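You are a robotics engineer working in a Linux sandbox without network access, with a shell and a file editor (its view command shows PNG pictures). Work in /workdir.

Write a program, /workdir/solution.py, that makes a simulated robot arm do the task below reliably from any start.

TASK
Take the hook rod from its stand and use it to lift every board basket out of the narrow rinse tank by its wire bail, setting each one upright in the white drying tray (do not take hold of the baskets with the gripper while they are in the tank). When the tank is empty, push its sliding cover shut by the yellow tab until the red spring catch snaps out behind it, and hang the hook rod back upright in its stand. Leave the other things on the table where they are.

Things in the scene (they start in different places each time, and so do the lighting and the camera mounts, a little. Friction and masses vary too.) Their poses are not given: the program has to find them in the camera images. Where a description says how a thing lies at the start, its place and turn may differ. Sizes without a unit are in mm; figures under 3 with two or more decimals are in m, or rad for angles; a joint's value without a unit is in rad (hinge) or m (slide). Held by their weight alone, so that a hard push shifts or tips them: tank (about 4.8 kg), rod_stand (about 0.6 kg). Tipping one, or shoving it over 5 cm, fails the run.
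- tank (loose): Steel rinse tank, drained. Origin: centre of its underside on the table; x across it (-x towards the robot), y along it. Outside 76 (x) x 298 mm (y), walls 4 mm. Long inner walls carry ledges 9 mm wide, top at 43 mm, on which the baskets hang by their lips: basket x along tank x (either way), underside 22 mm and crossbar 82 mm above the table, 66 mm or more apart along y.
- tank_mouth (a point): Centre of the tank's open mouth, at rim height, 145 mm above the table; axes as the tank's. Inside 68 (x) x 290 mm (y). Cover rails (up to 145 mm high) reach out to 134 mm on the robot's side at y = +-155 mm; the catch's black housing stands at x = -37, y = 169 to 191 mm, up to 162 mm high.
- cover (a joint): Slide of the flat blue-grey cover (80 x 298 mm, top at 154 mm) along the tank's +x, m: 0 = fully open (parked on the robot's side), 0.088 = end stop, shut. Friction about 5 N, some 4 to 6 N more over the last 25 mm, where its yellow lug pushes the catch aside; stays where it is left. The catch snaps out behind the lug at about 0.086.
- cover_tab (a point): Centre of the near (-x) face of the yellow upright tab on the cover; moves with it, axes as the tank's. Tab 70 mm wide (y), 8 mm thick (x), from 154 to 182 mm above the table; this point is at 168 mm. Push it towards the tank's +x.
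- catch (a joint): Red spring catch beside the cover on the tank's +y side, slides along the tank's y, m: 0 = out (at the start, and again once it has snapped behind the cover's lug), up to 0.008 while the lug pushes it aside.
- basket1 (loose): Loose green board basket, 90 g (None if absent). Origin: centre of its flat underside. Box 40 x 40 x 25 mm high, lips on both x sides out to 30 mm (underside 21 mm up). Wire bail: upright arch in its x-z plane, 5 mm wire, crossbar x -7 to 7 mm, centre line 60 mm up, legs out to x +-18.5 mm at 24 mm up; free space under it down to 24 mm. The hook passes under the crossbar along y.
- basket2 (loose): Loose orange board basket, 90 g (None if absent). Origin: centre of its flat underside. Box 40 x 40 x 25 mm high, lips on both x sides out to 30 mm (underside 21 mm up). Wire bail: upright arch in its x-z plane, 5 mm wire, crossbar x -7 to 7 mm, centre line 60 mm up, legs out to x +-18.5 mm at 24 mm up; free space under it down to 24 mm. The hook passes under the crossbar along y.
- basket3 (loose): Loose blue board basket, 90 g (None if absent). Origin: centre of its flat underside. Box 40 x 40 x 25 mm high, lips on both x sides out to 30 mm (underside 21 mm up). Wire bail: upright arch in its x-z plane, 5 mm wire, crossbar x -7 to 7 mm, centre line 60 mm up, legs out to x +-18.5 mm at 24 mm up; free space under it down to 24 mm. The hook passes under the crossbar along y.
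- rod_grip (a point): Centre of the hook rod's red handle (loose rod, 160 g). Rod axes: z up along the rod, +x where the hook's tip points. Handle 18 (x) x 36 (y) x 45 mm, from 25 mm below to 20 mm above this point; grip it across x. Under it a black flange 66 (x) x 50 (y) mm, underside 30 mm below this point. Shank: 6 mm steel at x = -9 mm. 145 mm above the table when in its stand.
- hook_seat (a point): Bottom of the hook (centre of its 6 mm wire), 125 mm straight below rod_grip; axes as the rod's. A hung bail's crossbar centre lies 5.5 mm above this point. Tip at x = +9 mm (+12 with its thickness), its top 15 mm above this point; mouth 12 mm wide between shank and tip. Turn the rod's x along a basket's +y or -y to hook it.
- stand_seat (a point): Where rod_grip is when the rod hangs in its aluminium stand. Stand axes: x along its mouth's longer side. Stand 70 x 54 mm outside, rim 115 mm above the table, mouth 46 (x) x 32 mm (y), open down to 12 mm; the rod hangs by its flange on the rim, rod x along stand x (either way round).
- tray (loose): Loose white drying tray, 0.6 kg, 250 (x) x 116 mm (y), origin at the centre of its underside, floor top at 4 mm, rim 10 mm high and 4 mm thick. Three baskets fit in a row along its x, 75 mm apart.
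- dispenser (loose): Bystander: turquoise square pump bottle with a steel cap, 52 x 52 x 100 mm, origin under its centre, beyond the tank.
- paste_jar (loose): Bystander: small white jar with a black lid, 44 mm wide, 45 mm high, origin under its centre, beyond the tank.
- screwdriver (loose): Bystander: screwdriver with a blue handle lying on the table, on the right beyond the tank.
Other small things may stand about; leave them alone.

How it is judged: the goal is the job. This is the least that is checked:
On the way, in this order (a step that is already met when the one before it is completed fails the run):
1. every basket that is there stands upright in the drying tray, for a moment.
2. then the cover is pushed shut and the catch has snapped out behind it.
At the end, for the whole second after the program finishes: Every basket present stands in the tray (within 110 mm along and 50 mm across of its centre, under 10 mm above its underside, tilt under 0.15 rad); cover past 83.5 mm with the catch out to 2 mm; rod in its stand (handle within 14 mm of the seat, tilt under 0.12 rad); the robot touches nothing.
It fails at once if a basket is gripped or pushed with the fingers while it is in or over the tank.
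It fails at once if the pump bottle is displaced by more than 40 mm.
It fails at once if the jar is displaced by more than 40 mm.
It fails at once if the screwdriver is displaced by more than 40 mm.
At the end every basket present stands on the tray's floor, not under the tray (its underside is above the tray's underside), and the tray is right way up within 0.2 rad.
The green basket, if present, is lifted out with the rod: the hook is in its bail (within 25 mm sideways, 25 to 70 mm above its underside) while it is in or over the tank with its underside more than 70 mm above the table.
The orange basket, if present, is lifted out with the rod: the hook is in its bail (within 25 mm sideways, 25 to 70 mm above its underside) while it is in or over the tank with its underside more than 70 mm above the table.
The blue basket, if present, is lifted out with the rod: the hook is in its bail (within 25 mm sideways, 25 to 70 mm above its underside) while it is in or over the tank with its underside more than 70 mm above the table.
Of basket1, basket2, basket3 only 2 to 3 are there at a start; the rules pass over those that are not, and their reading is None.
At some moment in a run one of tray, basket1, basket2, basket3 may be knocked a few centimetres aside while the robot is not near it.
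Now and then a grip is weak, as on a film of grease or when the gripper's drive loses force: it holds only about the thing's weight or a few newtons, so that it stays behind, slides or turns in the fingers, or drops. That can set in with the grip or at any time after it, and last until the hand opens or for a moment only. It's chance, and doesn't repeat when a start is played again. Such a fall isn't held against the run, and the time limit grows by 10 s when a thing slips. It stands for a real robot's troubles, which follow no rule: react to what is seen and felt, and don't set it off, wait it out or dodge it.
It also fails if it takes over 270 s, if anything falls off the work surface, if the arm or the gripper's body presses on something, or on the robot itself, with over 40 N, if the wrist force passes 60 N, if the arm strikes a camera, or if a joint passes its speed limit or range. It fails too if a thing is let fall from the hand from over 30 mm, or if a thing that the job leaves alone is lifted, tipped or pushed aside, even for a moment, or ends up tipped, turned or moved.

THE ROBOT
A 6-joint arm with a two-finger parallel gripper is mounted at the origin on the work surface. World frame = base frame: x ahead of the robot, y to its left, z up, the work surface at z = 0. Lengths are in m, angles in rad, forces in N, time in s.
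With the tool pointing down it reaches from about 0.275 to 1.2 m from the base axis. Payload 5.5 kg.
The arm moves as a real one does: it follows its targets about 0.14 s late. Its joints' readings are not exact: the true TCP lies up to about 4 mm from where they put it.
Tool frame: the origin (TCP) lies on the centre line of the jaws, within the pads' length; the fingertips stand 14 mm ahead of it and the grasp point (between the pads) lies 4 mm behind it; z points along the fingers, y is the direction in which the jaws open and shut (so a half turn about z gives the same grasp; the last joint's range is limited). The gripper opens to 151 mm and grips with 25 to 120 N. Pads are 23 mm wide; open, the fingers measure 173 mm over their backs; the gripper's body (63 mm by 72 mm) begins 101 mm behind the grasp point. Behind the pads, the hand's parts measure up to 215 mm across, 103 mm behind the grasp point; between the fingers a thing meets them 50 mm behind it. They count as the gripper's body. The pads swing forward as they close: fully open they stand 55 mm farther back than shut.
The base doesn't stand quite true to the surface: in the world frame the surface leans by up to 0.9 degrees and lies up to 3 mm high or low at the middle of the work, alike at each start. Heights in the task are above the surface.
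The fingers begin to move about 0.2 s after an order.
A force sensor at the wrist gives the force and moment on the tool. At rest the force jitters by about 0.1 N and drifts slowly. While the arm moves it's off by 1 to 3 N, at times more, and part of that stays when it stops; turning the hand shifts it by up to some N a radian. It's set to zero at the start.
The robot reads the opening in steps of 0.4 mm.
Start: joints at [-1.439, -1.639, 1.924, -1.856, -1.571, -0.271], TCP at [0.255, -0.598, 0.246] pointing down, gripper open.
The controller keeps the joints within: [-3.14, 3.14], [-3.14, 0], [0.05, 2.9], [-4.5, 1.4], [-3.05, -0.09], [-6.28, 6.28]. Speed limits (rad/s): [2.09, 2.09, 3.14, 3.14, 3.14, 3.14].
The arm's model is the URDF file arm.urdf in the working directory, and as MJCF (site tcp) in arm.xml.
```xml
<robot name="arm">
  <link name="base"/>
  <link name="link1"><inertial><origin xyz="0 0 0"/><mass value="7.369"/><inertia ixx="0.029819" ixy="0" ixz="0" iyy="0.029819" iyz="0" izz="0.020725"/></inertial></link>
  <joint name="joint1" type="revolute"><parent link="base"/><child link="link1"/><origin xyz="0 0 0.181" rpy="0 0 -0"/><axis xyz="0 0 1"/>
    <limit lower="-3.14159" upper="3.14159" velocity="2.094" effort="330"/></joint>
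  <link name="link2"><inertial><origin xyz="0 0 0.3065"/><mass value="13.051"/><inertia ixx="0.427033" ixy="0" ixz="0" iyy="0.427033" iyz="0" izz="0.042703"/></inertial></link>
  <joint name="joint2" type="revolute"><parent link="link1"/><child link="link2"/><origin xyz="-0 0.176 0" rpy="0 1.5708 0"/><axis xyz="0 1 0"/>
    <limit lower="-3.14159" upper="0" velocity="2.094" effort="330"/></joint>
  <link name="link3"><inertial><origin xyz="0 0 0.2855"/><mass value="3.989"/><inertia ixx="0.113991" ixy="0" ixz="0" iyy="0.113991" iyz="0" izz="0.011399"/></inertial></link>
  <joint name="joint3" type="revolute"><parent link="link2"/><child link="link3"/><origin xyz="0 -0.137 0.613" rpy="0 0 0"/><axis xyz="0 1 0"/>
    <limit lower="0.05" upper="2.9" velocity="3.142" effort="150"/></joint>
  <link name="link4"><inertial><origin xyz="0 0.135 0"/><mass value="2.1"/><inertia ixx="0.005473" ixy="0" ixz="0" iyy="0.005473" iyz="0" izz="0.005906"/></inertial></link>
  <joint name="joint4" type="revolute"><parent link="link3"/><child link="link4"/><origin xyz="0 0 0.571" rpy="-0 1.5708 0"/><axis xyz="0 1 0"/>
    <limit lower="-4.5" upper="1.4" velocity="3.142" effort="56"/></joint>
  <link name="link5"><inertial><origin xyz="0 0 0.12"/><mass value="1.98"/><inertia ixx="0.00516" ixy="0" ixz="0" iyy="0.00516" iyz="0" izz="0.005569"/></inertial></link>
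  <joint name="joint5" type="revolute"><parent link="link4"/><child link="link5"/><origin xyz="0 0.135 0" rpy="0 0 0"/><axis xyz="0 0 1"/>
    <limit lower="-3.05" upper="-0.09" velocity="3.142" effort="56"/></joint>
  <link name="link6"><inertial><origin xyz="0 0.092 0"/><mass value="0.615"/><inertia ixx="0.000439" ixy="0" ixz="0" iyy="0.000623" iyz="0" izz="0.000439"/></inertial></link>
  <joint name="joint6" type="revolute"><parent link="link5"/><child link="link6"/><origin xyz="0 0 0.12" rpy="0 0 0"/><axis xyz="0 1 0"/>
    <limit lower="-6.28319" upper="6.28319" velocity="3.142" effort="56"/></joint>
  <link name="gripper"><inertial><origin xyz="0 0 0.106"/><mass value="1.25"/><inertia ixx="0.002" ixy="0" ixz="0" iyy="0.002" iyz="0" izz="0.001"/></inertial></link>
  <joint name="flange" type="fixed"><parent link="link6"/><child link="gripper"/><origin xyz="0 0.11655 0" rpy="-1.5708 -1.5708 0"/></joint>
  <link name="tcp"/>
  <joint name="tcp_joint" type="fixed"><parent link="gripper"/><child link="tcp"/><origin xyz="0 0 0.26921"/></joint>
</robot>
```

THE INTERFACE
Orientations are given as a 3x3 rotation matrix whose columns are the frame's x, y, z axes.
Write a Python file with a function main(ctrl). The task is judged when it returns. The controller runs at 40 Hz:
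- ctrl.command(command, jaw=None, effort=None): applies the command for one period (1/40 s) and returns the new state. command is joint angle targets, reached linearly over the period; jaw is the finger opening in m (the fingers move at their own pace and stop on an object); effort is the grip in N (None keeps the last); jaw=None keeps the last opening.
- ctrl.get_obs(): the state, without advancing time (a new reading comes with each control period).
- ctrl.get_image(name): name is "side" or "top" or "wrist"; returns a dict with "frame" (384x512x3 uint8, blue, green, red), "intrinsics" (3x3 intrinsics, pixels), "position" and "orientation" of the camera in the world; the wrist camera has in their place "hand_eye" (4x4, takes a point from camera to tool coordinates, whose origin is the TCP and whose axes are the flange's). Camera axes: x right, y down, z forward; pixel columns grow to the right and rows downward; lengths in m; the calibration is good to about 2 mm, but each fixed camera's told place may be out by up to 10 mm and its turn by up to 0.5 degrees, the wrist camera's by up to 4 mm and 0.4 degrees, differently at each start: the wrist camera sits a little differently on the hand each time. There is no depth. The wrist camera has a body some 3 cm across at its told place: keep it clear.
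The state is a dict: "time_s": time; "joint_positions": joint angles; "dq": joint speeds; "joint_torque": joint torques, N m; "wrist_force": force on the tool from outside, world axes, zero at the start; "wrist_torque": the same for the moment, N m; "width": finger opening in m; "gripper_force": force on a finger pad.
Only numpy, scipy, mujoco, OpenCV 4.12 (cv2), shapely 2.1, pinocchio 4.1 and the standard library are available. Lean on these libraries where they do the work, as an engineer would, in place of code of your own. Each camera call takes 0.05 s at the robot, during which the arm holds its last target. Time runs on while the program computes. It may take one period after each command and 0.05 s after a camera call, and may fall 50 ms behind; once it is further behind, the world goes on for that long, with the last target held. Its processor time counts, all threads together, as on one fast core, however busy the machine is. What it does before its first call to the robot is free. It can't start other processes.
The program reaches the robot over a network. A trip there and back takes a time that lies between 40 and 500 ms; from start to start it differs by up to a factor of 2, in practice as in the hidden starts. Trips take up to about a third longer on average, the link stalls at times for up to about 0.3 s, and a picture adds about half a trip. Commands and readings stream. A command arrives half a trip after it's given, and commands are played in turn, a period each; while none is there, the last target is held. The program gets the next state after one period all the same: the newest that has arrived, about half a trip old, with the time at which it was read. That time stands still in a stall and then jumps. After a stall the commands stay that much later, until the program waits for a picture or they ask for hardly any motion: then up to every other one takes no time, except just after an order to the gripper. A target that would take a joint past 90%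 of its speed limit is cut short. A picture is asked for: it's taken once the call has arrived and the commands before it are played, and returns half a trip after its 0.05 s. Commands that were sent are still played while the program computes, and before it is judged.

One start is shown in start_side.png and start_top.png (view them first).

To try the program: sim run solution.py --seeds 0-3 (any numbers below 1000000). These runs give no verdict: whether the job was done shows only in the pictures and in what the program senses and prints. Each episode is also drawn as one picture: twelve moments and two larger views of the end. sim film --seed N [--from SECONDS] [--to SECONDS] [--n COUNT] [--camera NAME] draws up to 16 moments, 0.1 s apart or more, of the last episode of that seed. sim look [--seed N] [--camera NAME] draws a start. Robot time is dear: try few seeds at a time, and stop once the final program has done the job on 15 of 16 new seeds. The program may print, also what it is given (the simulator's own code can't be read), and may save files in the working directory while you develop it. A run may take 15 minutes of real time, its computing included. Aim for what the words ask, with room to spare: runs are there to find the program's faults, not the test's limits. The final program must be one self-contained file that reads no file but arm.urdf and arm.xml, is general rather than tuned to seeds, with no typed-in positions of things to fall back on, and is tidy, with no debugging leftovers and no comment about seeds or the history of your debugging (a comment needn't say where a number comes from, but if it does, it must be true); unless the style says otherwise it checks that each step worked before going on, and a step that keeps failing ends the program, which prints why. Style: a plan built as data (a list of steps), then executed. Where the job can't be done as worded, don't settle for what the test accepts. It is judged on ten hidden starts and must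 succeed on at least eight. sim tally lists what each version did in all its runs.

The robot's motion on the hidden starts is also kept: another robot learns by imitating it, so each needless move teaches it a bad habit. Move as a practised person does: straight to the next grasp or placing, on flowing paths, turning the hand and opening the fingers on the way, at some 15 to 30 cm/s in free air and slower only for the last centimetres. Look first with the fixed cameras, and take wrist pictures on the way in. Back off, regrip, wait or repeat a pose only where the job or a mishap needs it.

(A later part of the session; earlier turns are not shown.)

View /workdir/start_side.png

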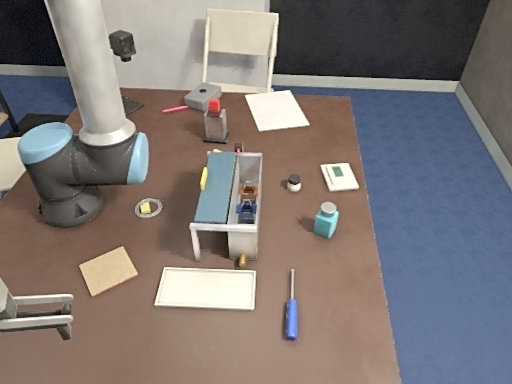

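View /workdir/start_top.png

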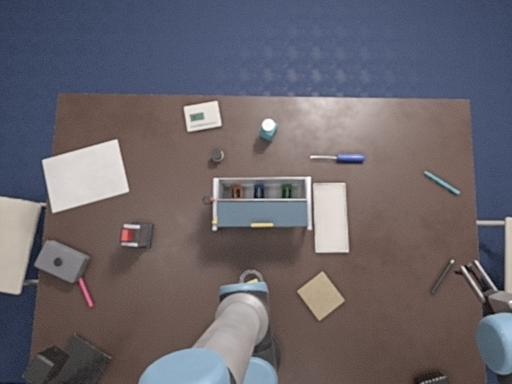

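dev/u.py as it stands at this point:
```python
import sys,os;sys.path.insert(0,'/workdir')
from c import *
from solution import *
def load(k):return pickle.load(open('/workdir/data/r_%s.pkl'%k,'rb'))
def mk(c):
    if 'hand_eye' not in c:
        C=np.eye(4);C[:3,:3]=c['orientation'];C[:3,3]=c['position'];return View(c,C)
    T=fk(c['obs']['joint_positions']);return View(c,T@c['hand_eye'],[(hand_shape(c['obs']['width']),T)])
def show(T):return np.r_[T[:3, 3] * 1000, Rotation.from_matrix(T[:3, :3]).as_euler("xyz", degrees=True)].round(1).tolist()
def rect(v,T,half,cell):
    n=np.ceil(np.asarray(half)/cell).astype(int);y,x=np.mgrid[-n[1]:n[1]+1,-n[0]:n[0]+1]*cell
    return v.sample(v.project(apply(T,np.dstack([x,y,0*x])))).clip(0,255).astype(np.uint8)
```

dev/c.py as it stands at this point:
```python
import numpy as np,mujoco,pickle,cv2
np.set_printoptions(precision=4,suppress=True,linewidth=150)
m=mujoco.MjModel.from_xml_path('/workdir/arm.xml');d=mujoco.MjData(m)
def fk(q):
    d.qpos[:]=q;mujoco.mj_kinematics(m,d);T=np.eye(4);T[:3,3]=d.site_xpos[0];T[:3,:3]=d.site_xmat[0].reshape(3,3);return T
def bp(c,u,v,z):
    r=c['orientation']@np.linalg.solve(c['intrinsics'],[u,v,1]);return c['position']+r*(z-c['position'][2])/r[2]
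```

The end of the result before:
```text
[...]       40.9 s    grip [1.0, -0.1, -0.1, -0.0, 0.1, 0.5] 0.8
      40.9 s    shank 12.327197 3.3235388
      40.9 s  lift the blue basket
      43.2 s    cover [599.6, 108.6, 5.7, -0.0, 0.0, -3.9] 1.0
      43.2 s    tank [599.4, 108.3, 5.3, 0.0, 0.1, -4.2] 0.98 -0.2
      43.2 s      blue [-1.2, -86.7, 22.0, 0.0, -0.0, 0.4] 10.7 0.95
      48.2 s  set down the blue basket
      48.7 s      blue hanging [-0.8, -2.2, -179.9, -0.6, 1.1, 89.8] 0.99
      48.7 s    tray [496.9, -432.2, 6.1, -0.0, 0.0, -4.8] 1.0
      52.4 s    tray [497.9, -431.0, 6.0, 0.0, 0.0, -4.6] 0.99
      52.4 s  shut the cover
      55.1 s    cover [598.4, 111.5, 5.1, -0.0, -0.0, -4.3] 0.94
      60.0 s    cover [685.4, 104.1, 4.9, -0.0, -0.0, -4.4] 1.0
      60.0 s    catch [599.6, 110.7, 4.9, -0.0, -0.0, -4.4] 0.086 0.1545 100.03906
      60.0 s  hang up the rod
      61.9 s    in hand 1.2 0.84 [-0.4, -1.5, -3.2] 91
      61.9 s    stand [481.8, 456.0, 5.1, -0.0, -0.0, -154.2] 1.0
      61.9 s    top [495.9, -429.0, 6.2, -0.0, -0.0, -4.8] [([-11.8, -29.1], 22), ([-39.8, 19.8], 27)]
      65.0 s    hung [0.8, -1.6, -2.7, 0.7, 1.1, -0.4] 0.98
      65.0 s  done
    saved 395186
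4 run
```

```bash
cd /workdir/dev; cat > t4.py <<'E'
from u import *
ims=[]
for k in (411190,412597,441498,429016,417553,407155,395186):
  p,l,_=load(k);out=[]
  for i,c in enumerate(p):
    if 'hand_eye' not in c or c['obs']['width']>.02:
        if out and out[-1]!='|':out.append('|')
        continue
    f=c['frame'].astype(np.float32)[165:300,225:255]
    red=np.minimum(f@np.float32([2,-3,1]),f@np.float32([-2,1,1])).clip(0)/(f[...,2]+15)
    col=int(np.argmax(cv2.blur(red.sum(0)[None],(21,1),borderType=cv2.BORDER_CONSTANT)))
    pr=red[:,col-5:col+6].mean(1);pr=np.interp(np.arange(0,134,.1),np.arange(135),pr)
    r=np.flatnonzero(pr>.2)
    out.append('%.1f/%.1f'%(r[0]/10+165,r[-1]/10+165) if len(r) else '-')
    if k in(395186,) :ims.append(cv2.resize(c['frame'][135:275,195:285],None,fx=2.5,fy=2.5,interpolation=cv2.INTER_CUBIC))
  print(k,*out)
ims+=[ims[0]*0]*(16-len(ims))
cv2.imwrite('../m.png',np.vstack([np.hstack(ims[:8]),np.hstack(ims[8:16])]))
p,l,_=load(407155)
for q,j,o in l[p[2]['tick']-10:p[3]['tick']+6:2]:print(round(o['time_s'],2),o['width'],round(o['gripper_force'],1),o['wrist_force'].round(1),o['wrist_torque'].round(3))
E
python t4.py
```

View /workdir/m.png

```text
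411190 181.6/254.6 180.2/254.4 179.8/254.5 181.2/254.8 179.8/256.2 180.0/254.7 181.3/254.7 179.5/256.2 180.0/254.6 180.1/254.7 | 177.6/255.7 177.3/254.8 178.4/256.6 |
412597 178.2/256.4 177.9/255.9 178.5/256.5 178.4/256.5 178.4/256.6 178.4/256.7 178.4/256.5 177.2/256.9 176.7/256.8 177.4/256.9 |
441498 177.6/256.0 177.5/256.8 177.3/255.6 177.3/255.9 177.7/256.6 177.3/255.7 177.3/255.8 177.1/256.4 177.1/255.5 176.8/255.9 |
429016 178.2/252.9 178.6/253.3 179.6/234.1 179.7/234.3 178.5/253.0 178.9/229.5 179.6/229.5 178.5/250.5 179.7/220.8 179.1/225.2 178.6/253.1 178.5/253.6 177.9/253.5 |
417553 178.1/257.2 178.1/256.9 178.4/257.0 178.6/257.1 178.4/256.8 178.7/257.0 178.6/257.2 178.4/256.8 178.7/257.0 178.5/257.2 176.5/255.7 176.7/255.8 177.5/256.7 |
407155 178.1/235.1 174.2/240.7 173.5/248.4 | 178.6/256.5 179.1/246.8 179.2/230.6 179.3/223.1 179.2/252.0 179.2/230.2 179.2/219.6 179.2/251.5 178.5/256.5 | 179.0/257.2 179.9/252.0 180.1/230.3 180.0/220.1 178.8/255.9 179.0/256.1 178.9/257.2 |
395186 176.5/255.2 176.6/255.6 176.6/254.5 | 176.6/256.7 176.6/257.1 176.2/256.5 176.3/255.5 176.6/257.2 176.5/256.9 | 176.4/254.2 176.3/255.5 176.1/255.0 176.1/253.6 177.2/255.3 177.2/255.4 177.3/253.9 |
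4.78 0.014440000000000001 90.7 [-0.3 -0.1 -0.1] [-0.146 -0.587 -0.01 ]
4.83 0.014440000000000001 90.7 [-0.2  0.4 -0.4] [-0.135 -0.582 -0.018]
4.88 0.014440000000000001 90.7 [-0.1  0.1 -0.4] [-0.128 -0.573 -0.02 ]
4.93 0.014440000000000001 90.7 [-0.3  0.   0.1] [-0.132 -0.577 -0.006]
4.97 0.014440000000000001 90.7 [-0.6 -0.2 -0.3] [-0.141 -0.575 -0.01 ]
5.16 0.014440000000000001 90.7 [-0.5  0.  -1.6] [-0.145 -0.617 -0.008]
5.2 0.014440000000000001 90.7 [-0.6 -0.  -1.4] [-0.154 -0.623 -0.012]
5.26 0.014440000000000001 90.6 [-0.4  0.1 -1.8] [-0.111 -0.62  -0.023]
5.31 0.014440000000000001 90.5 [-0.7 -0.4 -1.6] [-0.237 -0.574  0.005]
5.36 0.017480000000000002 19.2 [-0.8 -0.5 -1.6] [-0.267 -0.509  0.008]
5.41 0.017480000000000002 10.9 [-1.  -0.8 -1. ] [-0.321 -0.47   0.022]
5.46 0.013300000000000001 96.2 [-1.1 -1.1 -1.2] [-0.313 -0.471  0.021]
5.51 0.013300000000000001 96.1 [-0.9 -1.3 -0.7] [-0.349 -0.506  0.022]
5.56 0.013300000000000001 96.1 [-0.9 -1.9 -0.7] [-0.363 -0.512  0.034]
5.61 0.013300000000000001 96.1 [-1.4 -1.1 -1. ] [-0.361 -0.506  0.033]
5.66 0.013300000000000001 96.1 [-0.7 -0.8 -0.8] [-0.348 -0.518  0.035]
5.71 0.013300000000000001 96.2 [-1.1 -0.9 -1.3] [-0.315 -0.525  0.018]
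5.76 0.013300000000000001 96.2 [-2.1 -0.4 -1. ] [-0.248 -0.555  0.009]
5.8 0.013300000000000001 96.2 [-1.5 -0.6 -1.3] [-0.196 -0.58   0.001]
5.86 0.013300000000000001 96.2 [-1.2 -0.  -1.6] [-0.141 -0.618 -0.002]
5.91 0.013300000000000001 96.2 [-0.8 -0.  -1.3] [-0.12  -0.62  -0.012]
5.96 0.013300000000000001 96.2 [-0.6  0.2 -0.7] [-0.094 -0.623 -0.018]
6.01 0.013300000000000001 96.2 [-0.7  0.1 -1.4] [-0.079 -0.629 -0.014]
6.06 0.013300000000000001 96.2 [-0.9 -0.1 -1.1] [-0.072 -0.634 -0.01 ]
6.11 0.013300000000000001 96.2 [-1.7 -0.  -1.1] [-0.071 -0.627 -0.014]
6.16 0.013300000000000001 96.2 [-0.8  0.  -1.8] [-0.064 -0.635 -0.012]
6.2 0.013300000000000001 96.2 [-1.4  0.5 -0.8] [-0.054 -0.633 -0.013]
6.26 0.013300000000000001 96.2 [-0.6  0.8 -0.7] [ 0.007 -0.662 -0.023]
6.31 0.013300000000000001 96.2 [-0.5  0.5 -1.5] [ 0.085 -0.695 -0.039]
6.36 0.013300000000000001 96.2 [-0.1  1.5 -1.3] [ 0.146 -0.72  -0.05 ]
6.41 0.013300000000000001 96.2 [-0.1  2.  -1.5] [ 0.167 -0.734 -0.048]
6.46 0.013300000000000001 96.2 [ 0.   0.9 -1.8] [ 0.185 -0.742 -0.049]
6.51 0.013300000000000001 96.2 [-0.1  1.7 -1.9] [ 0.196 -0.744 -0.066]
6.56 0.013300000000000001 96.2 [-0.4  0.8 -1.6] [ 0.212 -0.74  -0.057]
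6.61 0.013300000000000001 96.2 [-0.   0.7 -1.8] [ 0.208 -0.749 -0.056]
6.66 0.013300000000000001 96.2 [-0.4  1.1 -1.6] [ 0.21  -0.738 -0.056]
6.7 0.013300000000000001 96.2 [-0.1  1.  -1.8] [ 0.159 -0.726 -0.041]
6.88 0.013300000000000001 96.2 [-0.3  0.1 -1.4] [ 0.01  -0.644 -0.019]
6.92 0.013300000000000001 96.2 [-0.6  0.1 -1.1] [ 0.003 -0.635 -0.013]
6.97 0.013300000000000001 96.2 [-0.7  0.2 -1.3] [ 0.014 -0.653 -0.017]
```

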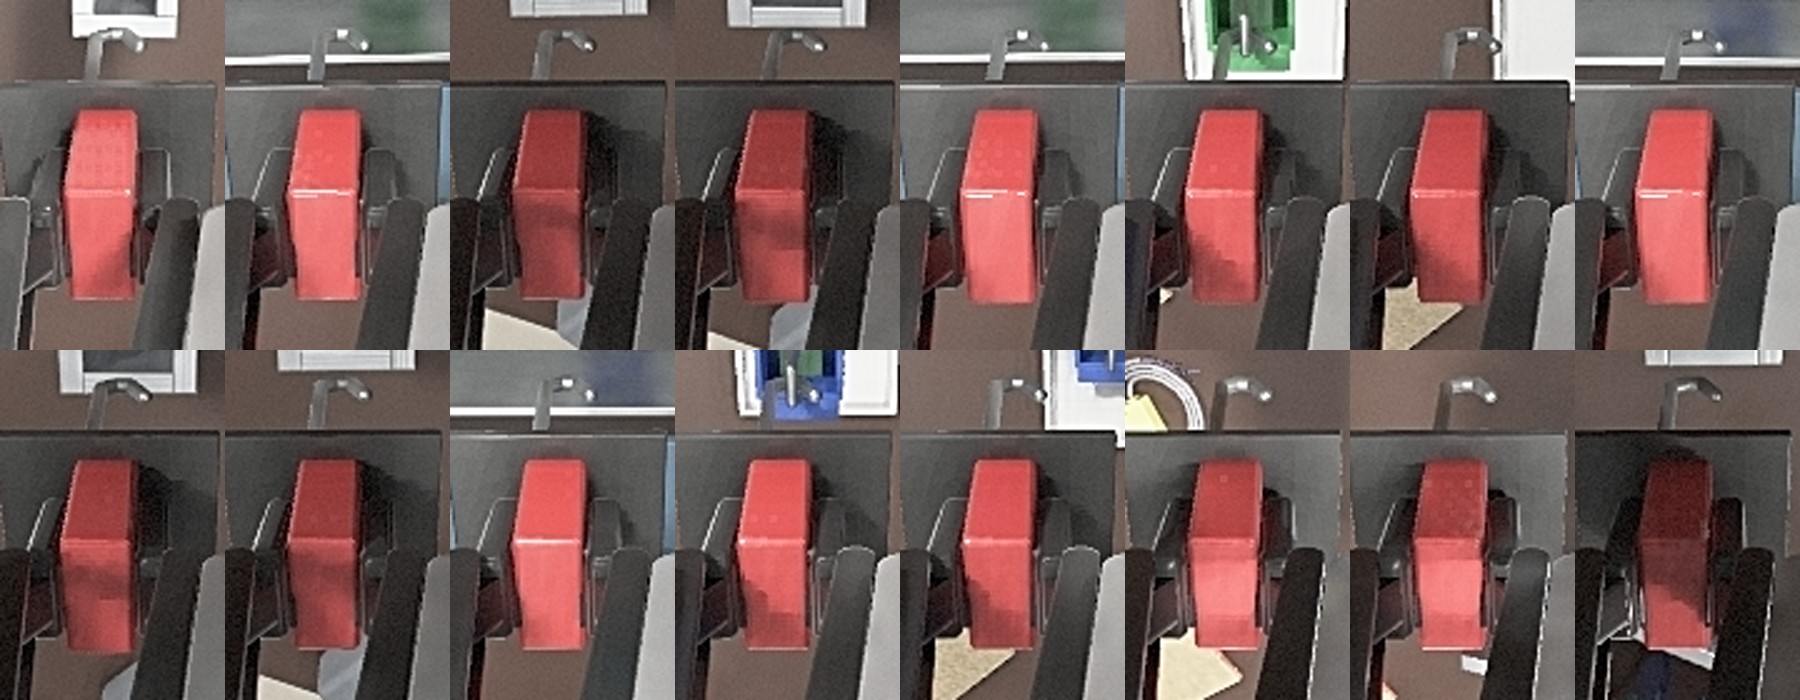

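```bash
cd /workdir/dev; cp ../solution.py sol_a.py; cat > rp.py <<'E'
import os,io,contextlib
from c import *
import sol_a as S
os.chdir('/workdir')
out={}
for k in (429016,417553,407155,395186):
    p,l,calls=pickle.load(open('data/r_%s.pkl'%k,'rb'));it=iter(calls);rec=[]
    class C:
        def n(s,t):
            a,b=next(it);assert a==t;return b
        def command(s,*a,**k):return s.n('c')
        def get_obs(s):return s.n('o')
        def get_image(s,n):s.last=s.n('i');return s.last
    c=C();mg=S.Job.measure_grip;lk=S.Job.look;g=[None]
    def m2(j,view,tool,e):
        mg(j,view,tool,e);g[0]=j.grip.copy();rec.append(('first',c.last,j.arm.state['width'],g[0]))
    def l2(j):
        held=j.grip is not None;v=lk(j)
        if held:rec.append(('later',c.last,j.arm.state['width'],g[0]))
        return v
    S.Job.measure_grip,S.Job.look=m2,l2
    with contextlib.redirect_stdout(io.StringIO()):S.main(c)
    S.Job.measure_grip,S.Job.look=mg,lk
    out[k]=rec
pickle.dump(out,open('data/inhand.pkl','wb'))
E
python rp.py; cat > t5.py <<'E'
from u import *
D=pickle.load(open('../data/inhand.pkl','rb'))
def V(c,w):return View(c,c['hand_eye'],[(hand_shape(w),np.eye(4))])
def prof(v,g):
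    a=v.project(apply(g,[[-.005,0,0],[.005,0,0]]));mid=a.mean(0)
    cols=mid[0]+np.arange(-5,6);rows=mid[1]+np.arange(-55,60,.5)
    s=v.sample(np.dstack(np.meshgrid(cols,rows))).mean(1)
    return np.tanh(np.abs(s[4:]-s[:-4]).mean(1)/20)[:,None].astype(np.float32)
for k,rec in D.items():
    o=[]
    for kind,c,w,g in rec:
        v=V(c,w);pr=prof(v,g)
        if kind=='first':ref=pr[14:-14];o.append('|')
        r=cv2.matchTemplate(pr,ref,cv2.TM_CCOEFF_NORMED)[:,0];o.append('%.1f(%.2f)'%((np.argmax(r)-14)/2,r.max()))
    print(k,*o)
# per-edge offsets
for k,rec in D.items():
    R=[]
    for kind,c,w,g in rec[3 if k==407155 else 0:]:
        v=V(c,w);ix,n=v.outline(HANDLE,g);px=v.project(apply(g,HANDLE.points[ix]));off,dr=v.contrast(px,n,HANDLE.tints[HANDLE.owners[ix]],3)
        R.append([off[np.argmax(dr[m].mean(0))] if m.any() else np.nan for ow in (0,1) for m in [(HANDLE.owners[ix]==ow)&(n@d>.8) for d in ([0,-1],[0,1],[-1,0],[1,0])]])
    print(k);print(np.array(R).T[[0,1,2,3,4,6,7]])
E
python t5.py
```

```text
429016 | 0.0(1.00) 0.0(0.94) 0.5(0.90) 0.0(0.90) 0.0(0.95) 0.0(0.91) 0.0(0.90) 0.0(0.93) 0.0(0.90) 0.0(0.90) 0.0(0.47) 0.0(0.58) 0.0(0.71)
417553 | 0.0(1.00) -0.5(0.79) 0.0(0.72) 0.0(0.77) 0.0(0.74) 0.0(0.77) 0.0(0.79) -0.5(0.71) 0.0(0.78) 0.0(0.80) -0.5(0.40) 0.0(0.48) 0.0(0.69)
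407155 | 0.0(1.00) -4.0(0.46) -5.0(0.27) | 0.0(1.00) -0.5(0.60) 0.0(0.63) 0.0(0.67) 0.0(0.68) 0.0(0.63) 0.0(0.66) 0.0(0.68) 0.0(0.96) | 0.0(1.00) 0.0(0.64) 0.5(0.61) 0.5(0.62) 0.0(0.77) 0.5(0.54) 0.0(0.96)
395186 | 0.0(1.00) 0.0(0.85) 0.0(0.49) | 0.0(1.00) 0.0(0.66) 0.0(0.59) 0.0(0.63) 0.0(0.68) 0.0(0.83) | 0.0(1.00) 0.0(0.81) 0.0(0.75) 0.0(0.66) -0.5(0.55) -0.5(0.63) 0.5(0.48)
429016
[[-1.  -1.  -1.  -1.  -1.  -1.  -1.  -1.  -1.  -1.  -1.  -1.  -1. ]
 [-2.  -2.5 -3.  -2.5 -2.5 -2.5 -2.5 -3.  -3.  -2.5 -2.  -2.  -2.5]
 [-0.5 -0.5  0.   0.  -0.5  0.5  0.   0.   0.   0.   0.5  0.   0.5]
 [-1.  -0.5 -0.5 -0.5  0.  -0.5 -0.5  0.  -0.5 -1.  -1.5 -1.  -1. ]
 [ 0.   0.   0.   0.   0.   0.   0.   0.   0.   0.   0.   0.   0. ]
 [ 0.   0.5  0.5  0.5  0.5  0.5  0.5  0.5  0.5  0.5 -0.5 -0.5 -0.5]
 [-0.5 -0.5 -0.5 -0.5 -0.5 -0.5 -0.5 -0.5 -0.5 -0.5 -1.  -1.  -1. ]]
417553
[[-1.  -1.  -1.  -1.  -1.  -1.  -1.  -1.  -1.  -1.  -1.  -1.  -1. ]
 [-2.5 -2.5 -2.5 -2.5 -2.5 -2.5 -2.5 -2.5 -2.5 -2.5 -2.5 -2.5 -2.5]
 [-0.5 -0.5 -0.5 -0.5 -0.5 -0.5 -0.5 -0.5 -0.5 -0.5  0.   0.   0. ]
 [-0.5 -1.   0.   0.   0.   0.   0.  -0.5 -0.5  0.  -1.  -1.  -1. ]
 [ 0.  -0.5  0.   0.   0.   0.   0.   0.   0.   0.   0.   0.   0. ]
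 [-1.  -1.  -1.  -0.5 -1.  -0.5 -0.5 -1.5 -0.5 -0.5 -1.  -1.   0.5]
 [-0.5 -0.5 -0.5 -0.5 -0.5 -0.5 -0.5 -0.5 -0.5 -0.5 -0.5 -0.5  0. ]]
407155
[[-0.5 -0.5 -0.5 -0.5 -0.5 -0.5 -1.  -0.5 -0.5 -0.5 -0.5 -1.  -1.  -1.  -1.  -0.5]
 [-2.  -2.5 -1.5 -1.  -2.5 -1.5 -1.  -2.5 -2.  -2.  -2.5 -2.5 -2.5 -1.5 -1.5 -2. ]
 [-0.5 -1.  -1.  -1.  -1.  -1.  -1.  -1.  -0.5 -0.5 -1.  -1.5 -1.5 -0.5 -0.5 -0.5]
 [-1.  -1.  -1.  -1.  -1.  -0.5 -1.  -1.  -1.  -1.  -1.  -0.5  0.   0.   0.  -1. ]
 [ 0.   2.5  0.   0.   0.5  0.   0.   0.5  0.   0.   0.5  0.   0.   0.   0.   0. ]
 [-0.5  0.   0.   0.   0.   0.5  0.   0.  -0.5 -1.   0.   0.   0.  -0.5 -0.5 -0.5]
 [-0.5 -0.5  0.   0.  -0.5  0.   0.  -0.5 -0.5 -0.5  0.   0.   0.5 -0.5 -0.5 -0.5]]
395186
[[ 0.   0.   0.  -0.5 -0.5 -0.5 -0.5 -0.5 -0.5 -1.  -0.5 -1.  -1.  -1.  -1.  -1. ]
 [-2.5 -2.5 -2.5 -2.5 -2.5 -2.5 -2.5 -2.5 -2.5 -2.  -2.  -2.  -2.  -2.5 -3.  -2. ]
 [-0.5 -0.5  0.   0.   0.   0.   0.   0.   0.   0.  -0.5 -0.5 -0.5 -0.5 -0.5 -0.5]
 [-0.5 -1.  -2.  -1.5 -0.5 -1.5 -1.  -0.5 -1.5 -2.5 -1.5 -1.5 -1.5 -0.5 -0.5 -0.5]
 [-3.  -3.   0.5  0.5 -3.   0.5  0.  -3.   0.   0.  -3.   0.   0.   0.   0.   0. ]
 [ 1.   0.5 -0.5 -1.   0.  -1.  -0.5  0.  -1.  -0.5  0.5 -0.5  0.   0.   0.   0. ]
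 [-0.5 -0.5 -0.5  0.   0.5  0.5  0.   0.5  0.  -0.5 -0.5 -0.5 -0.5 -2.   1.5 -2. ]]
```

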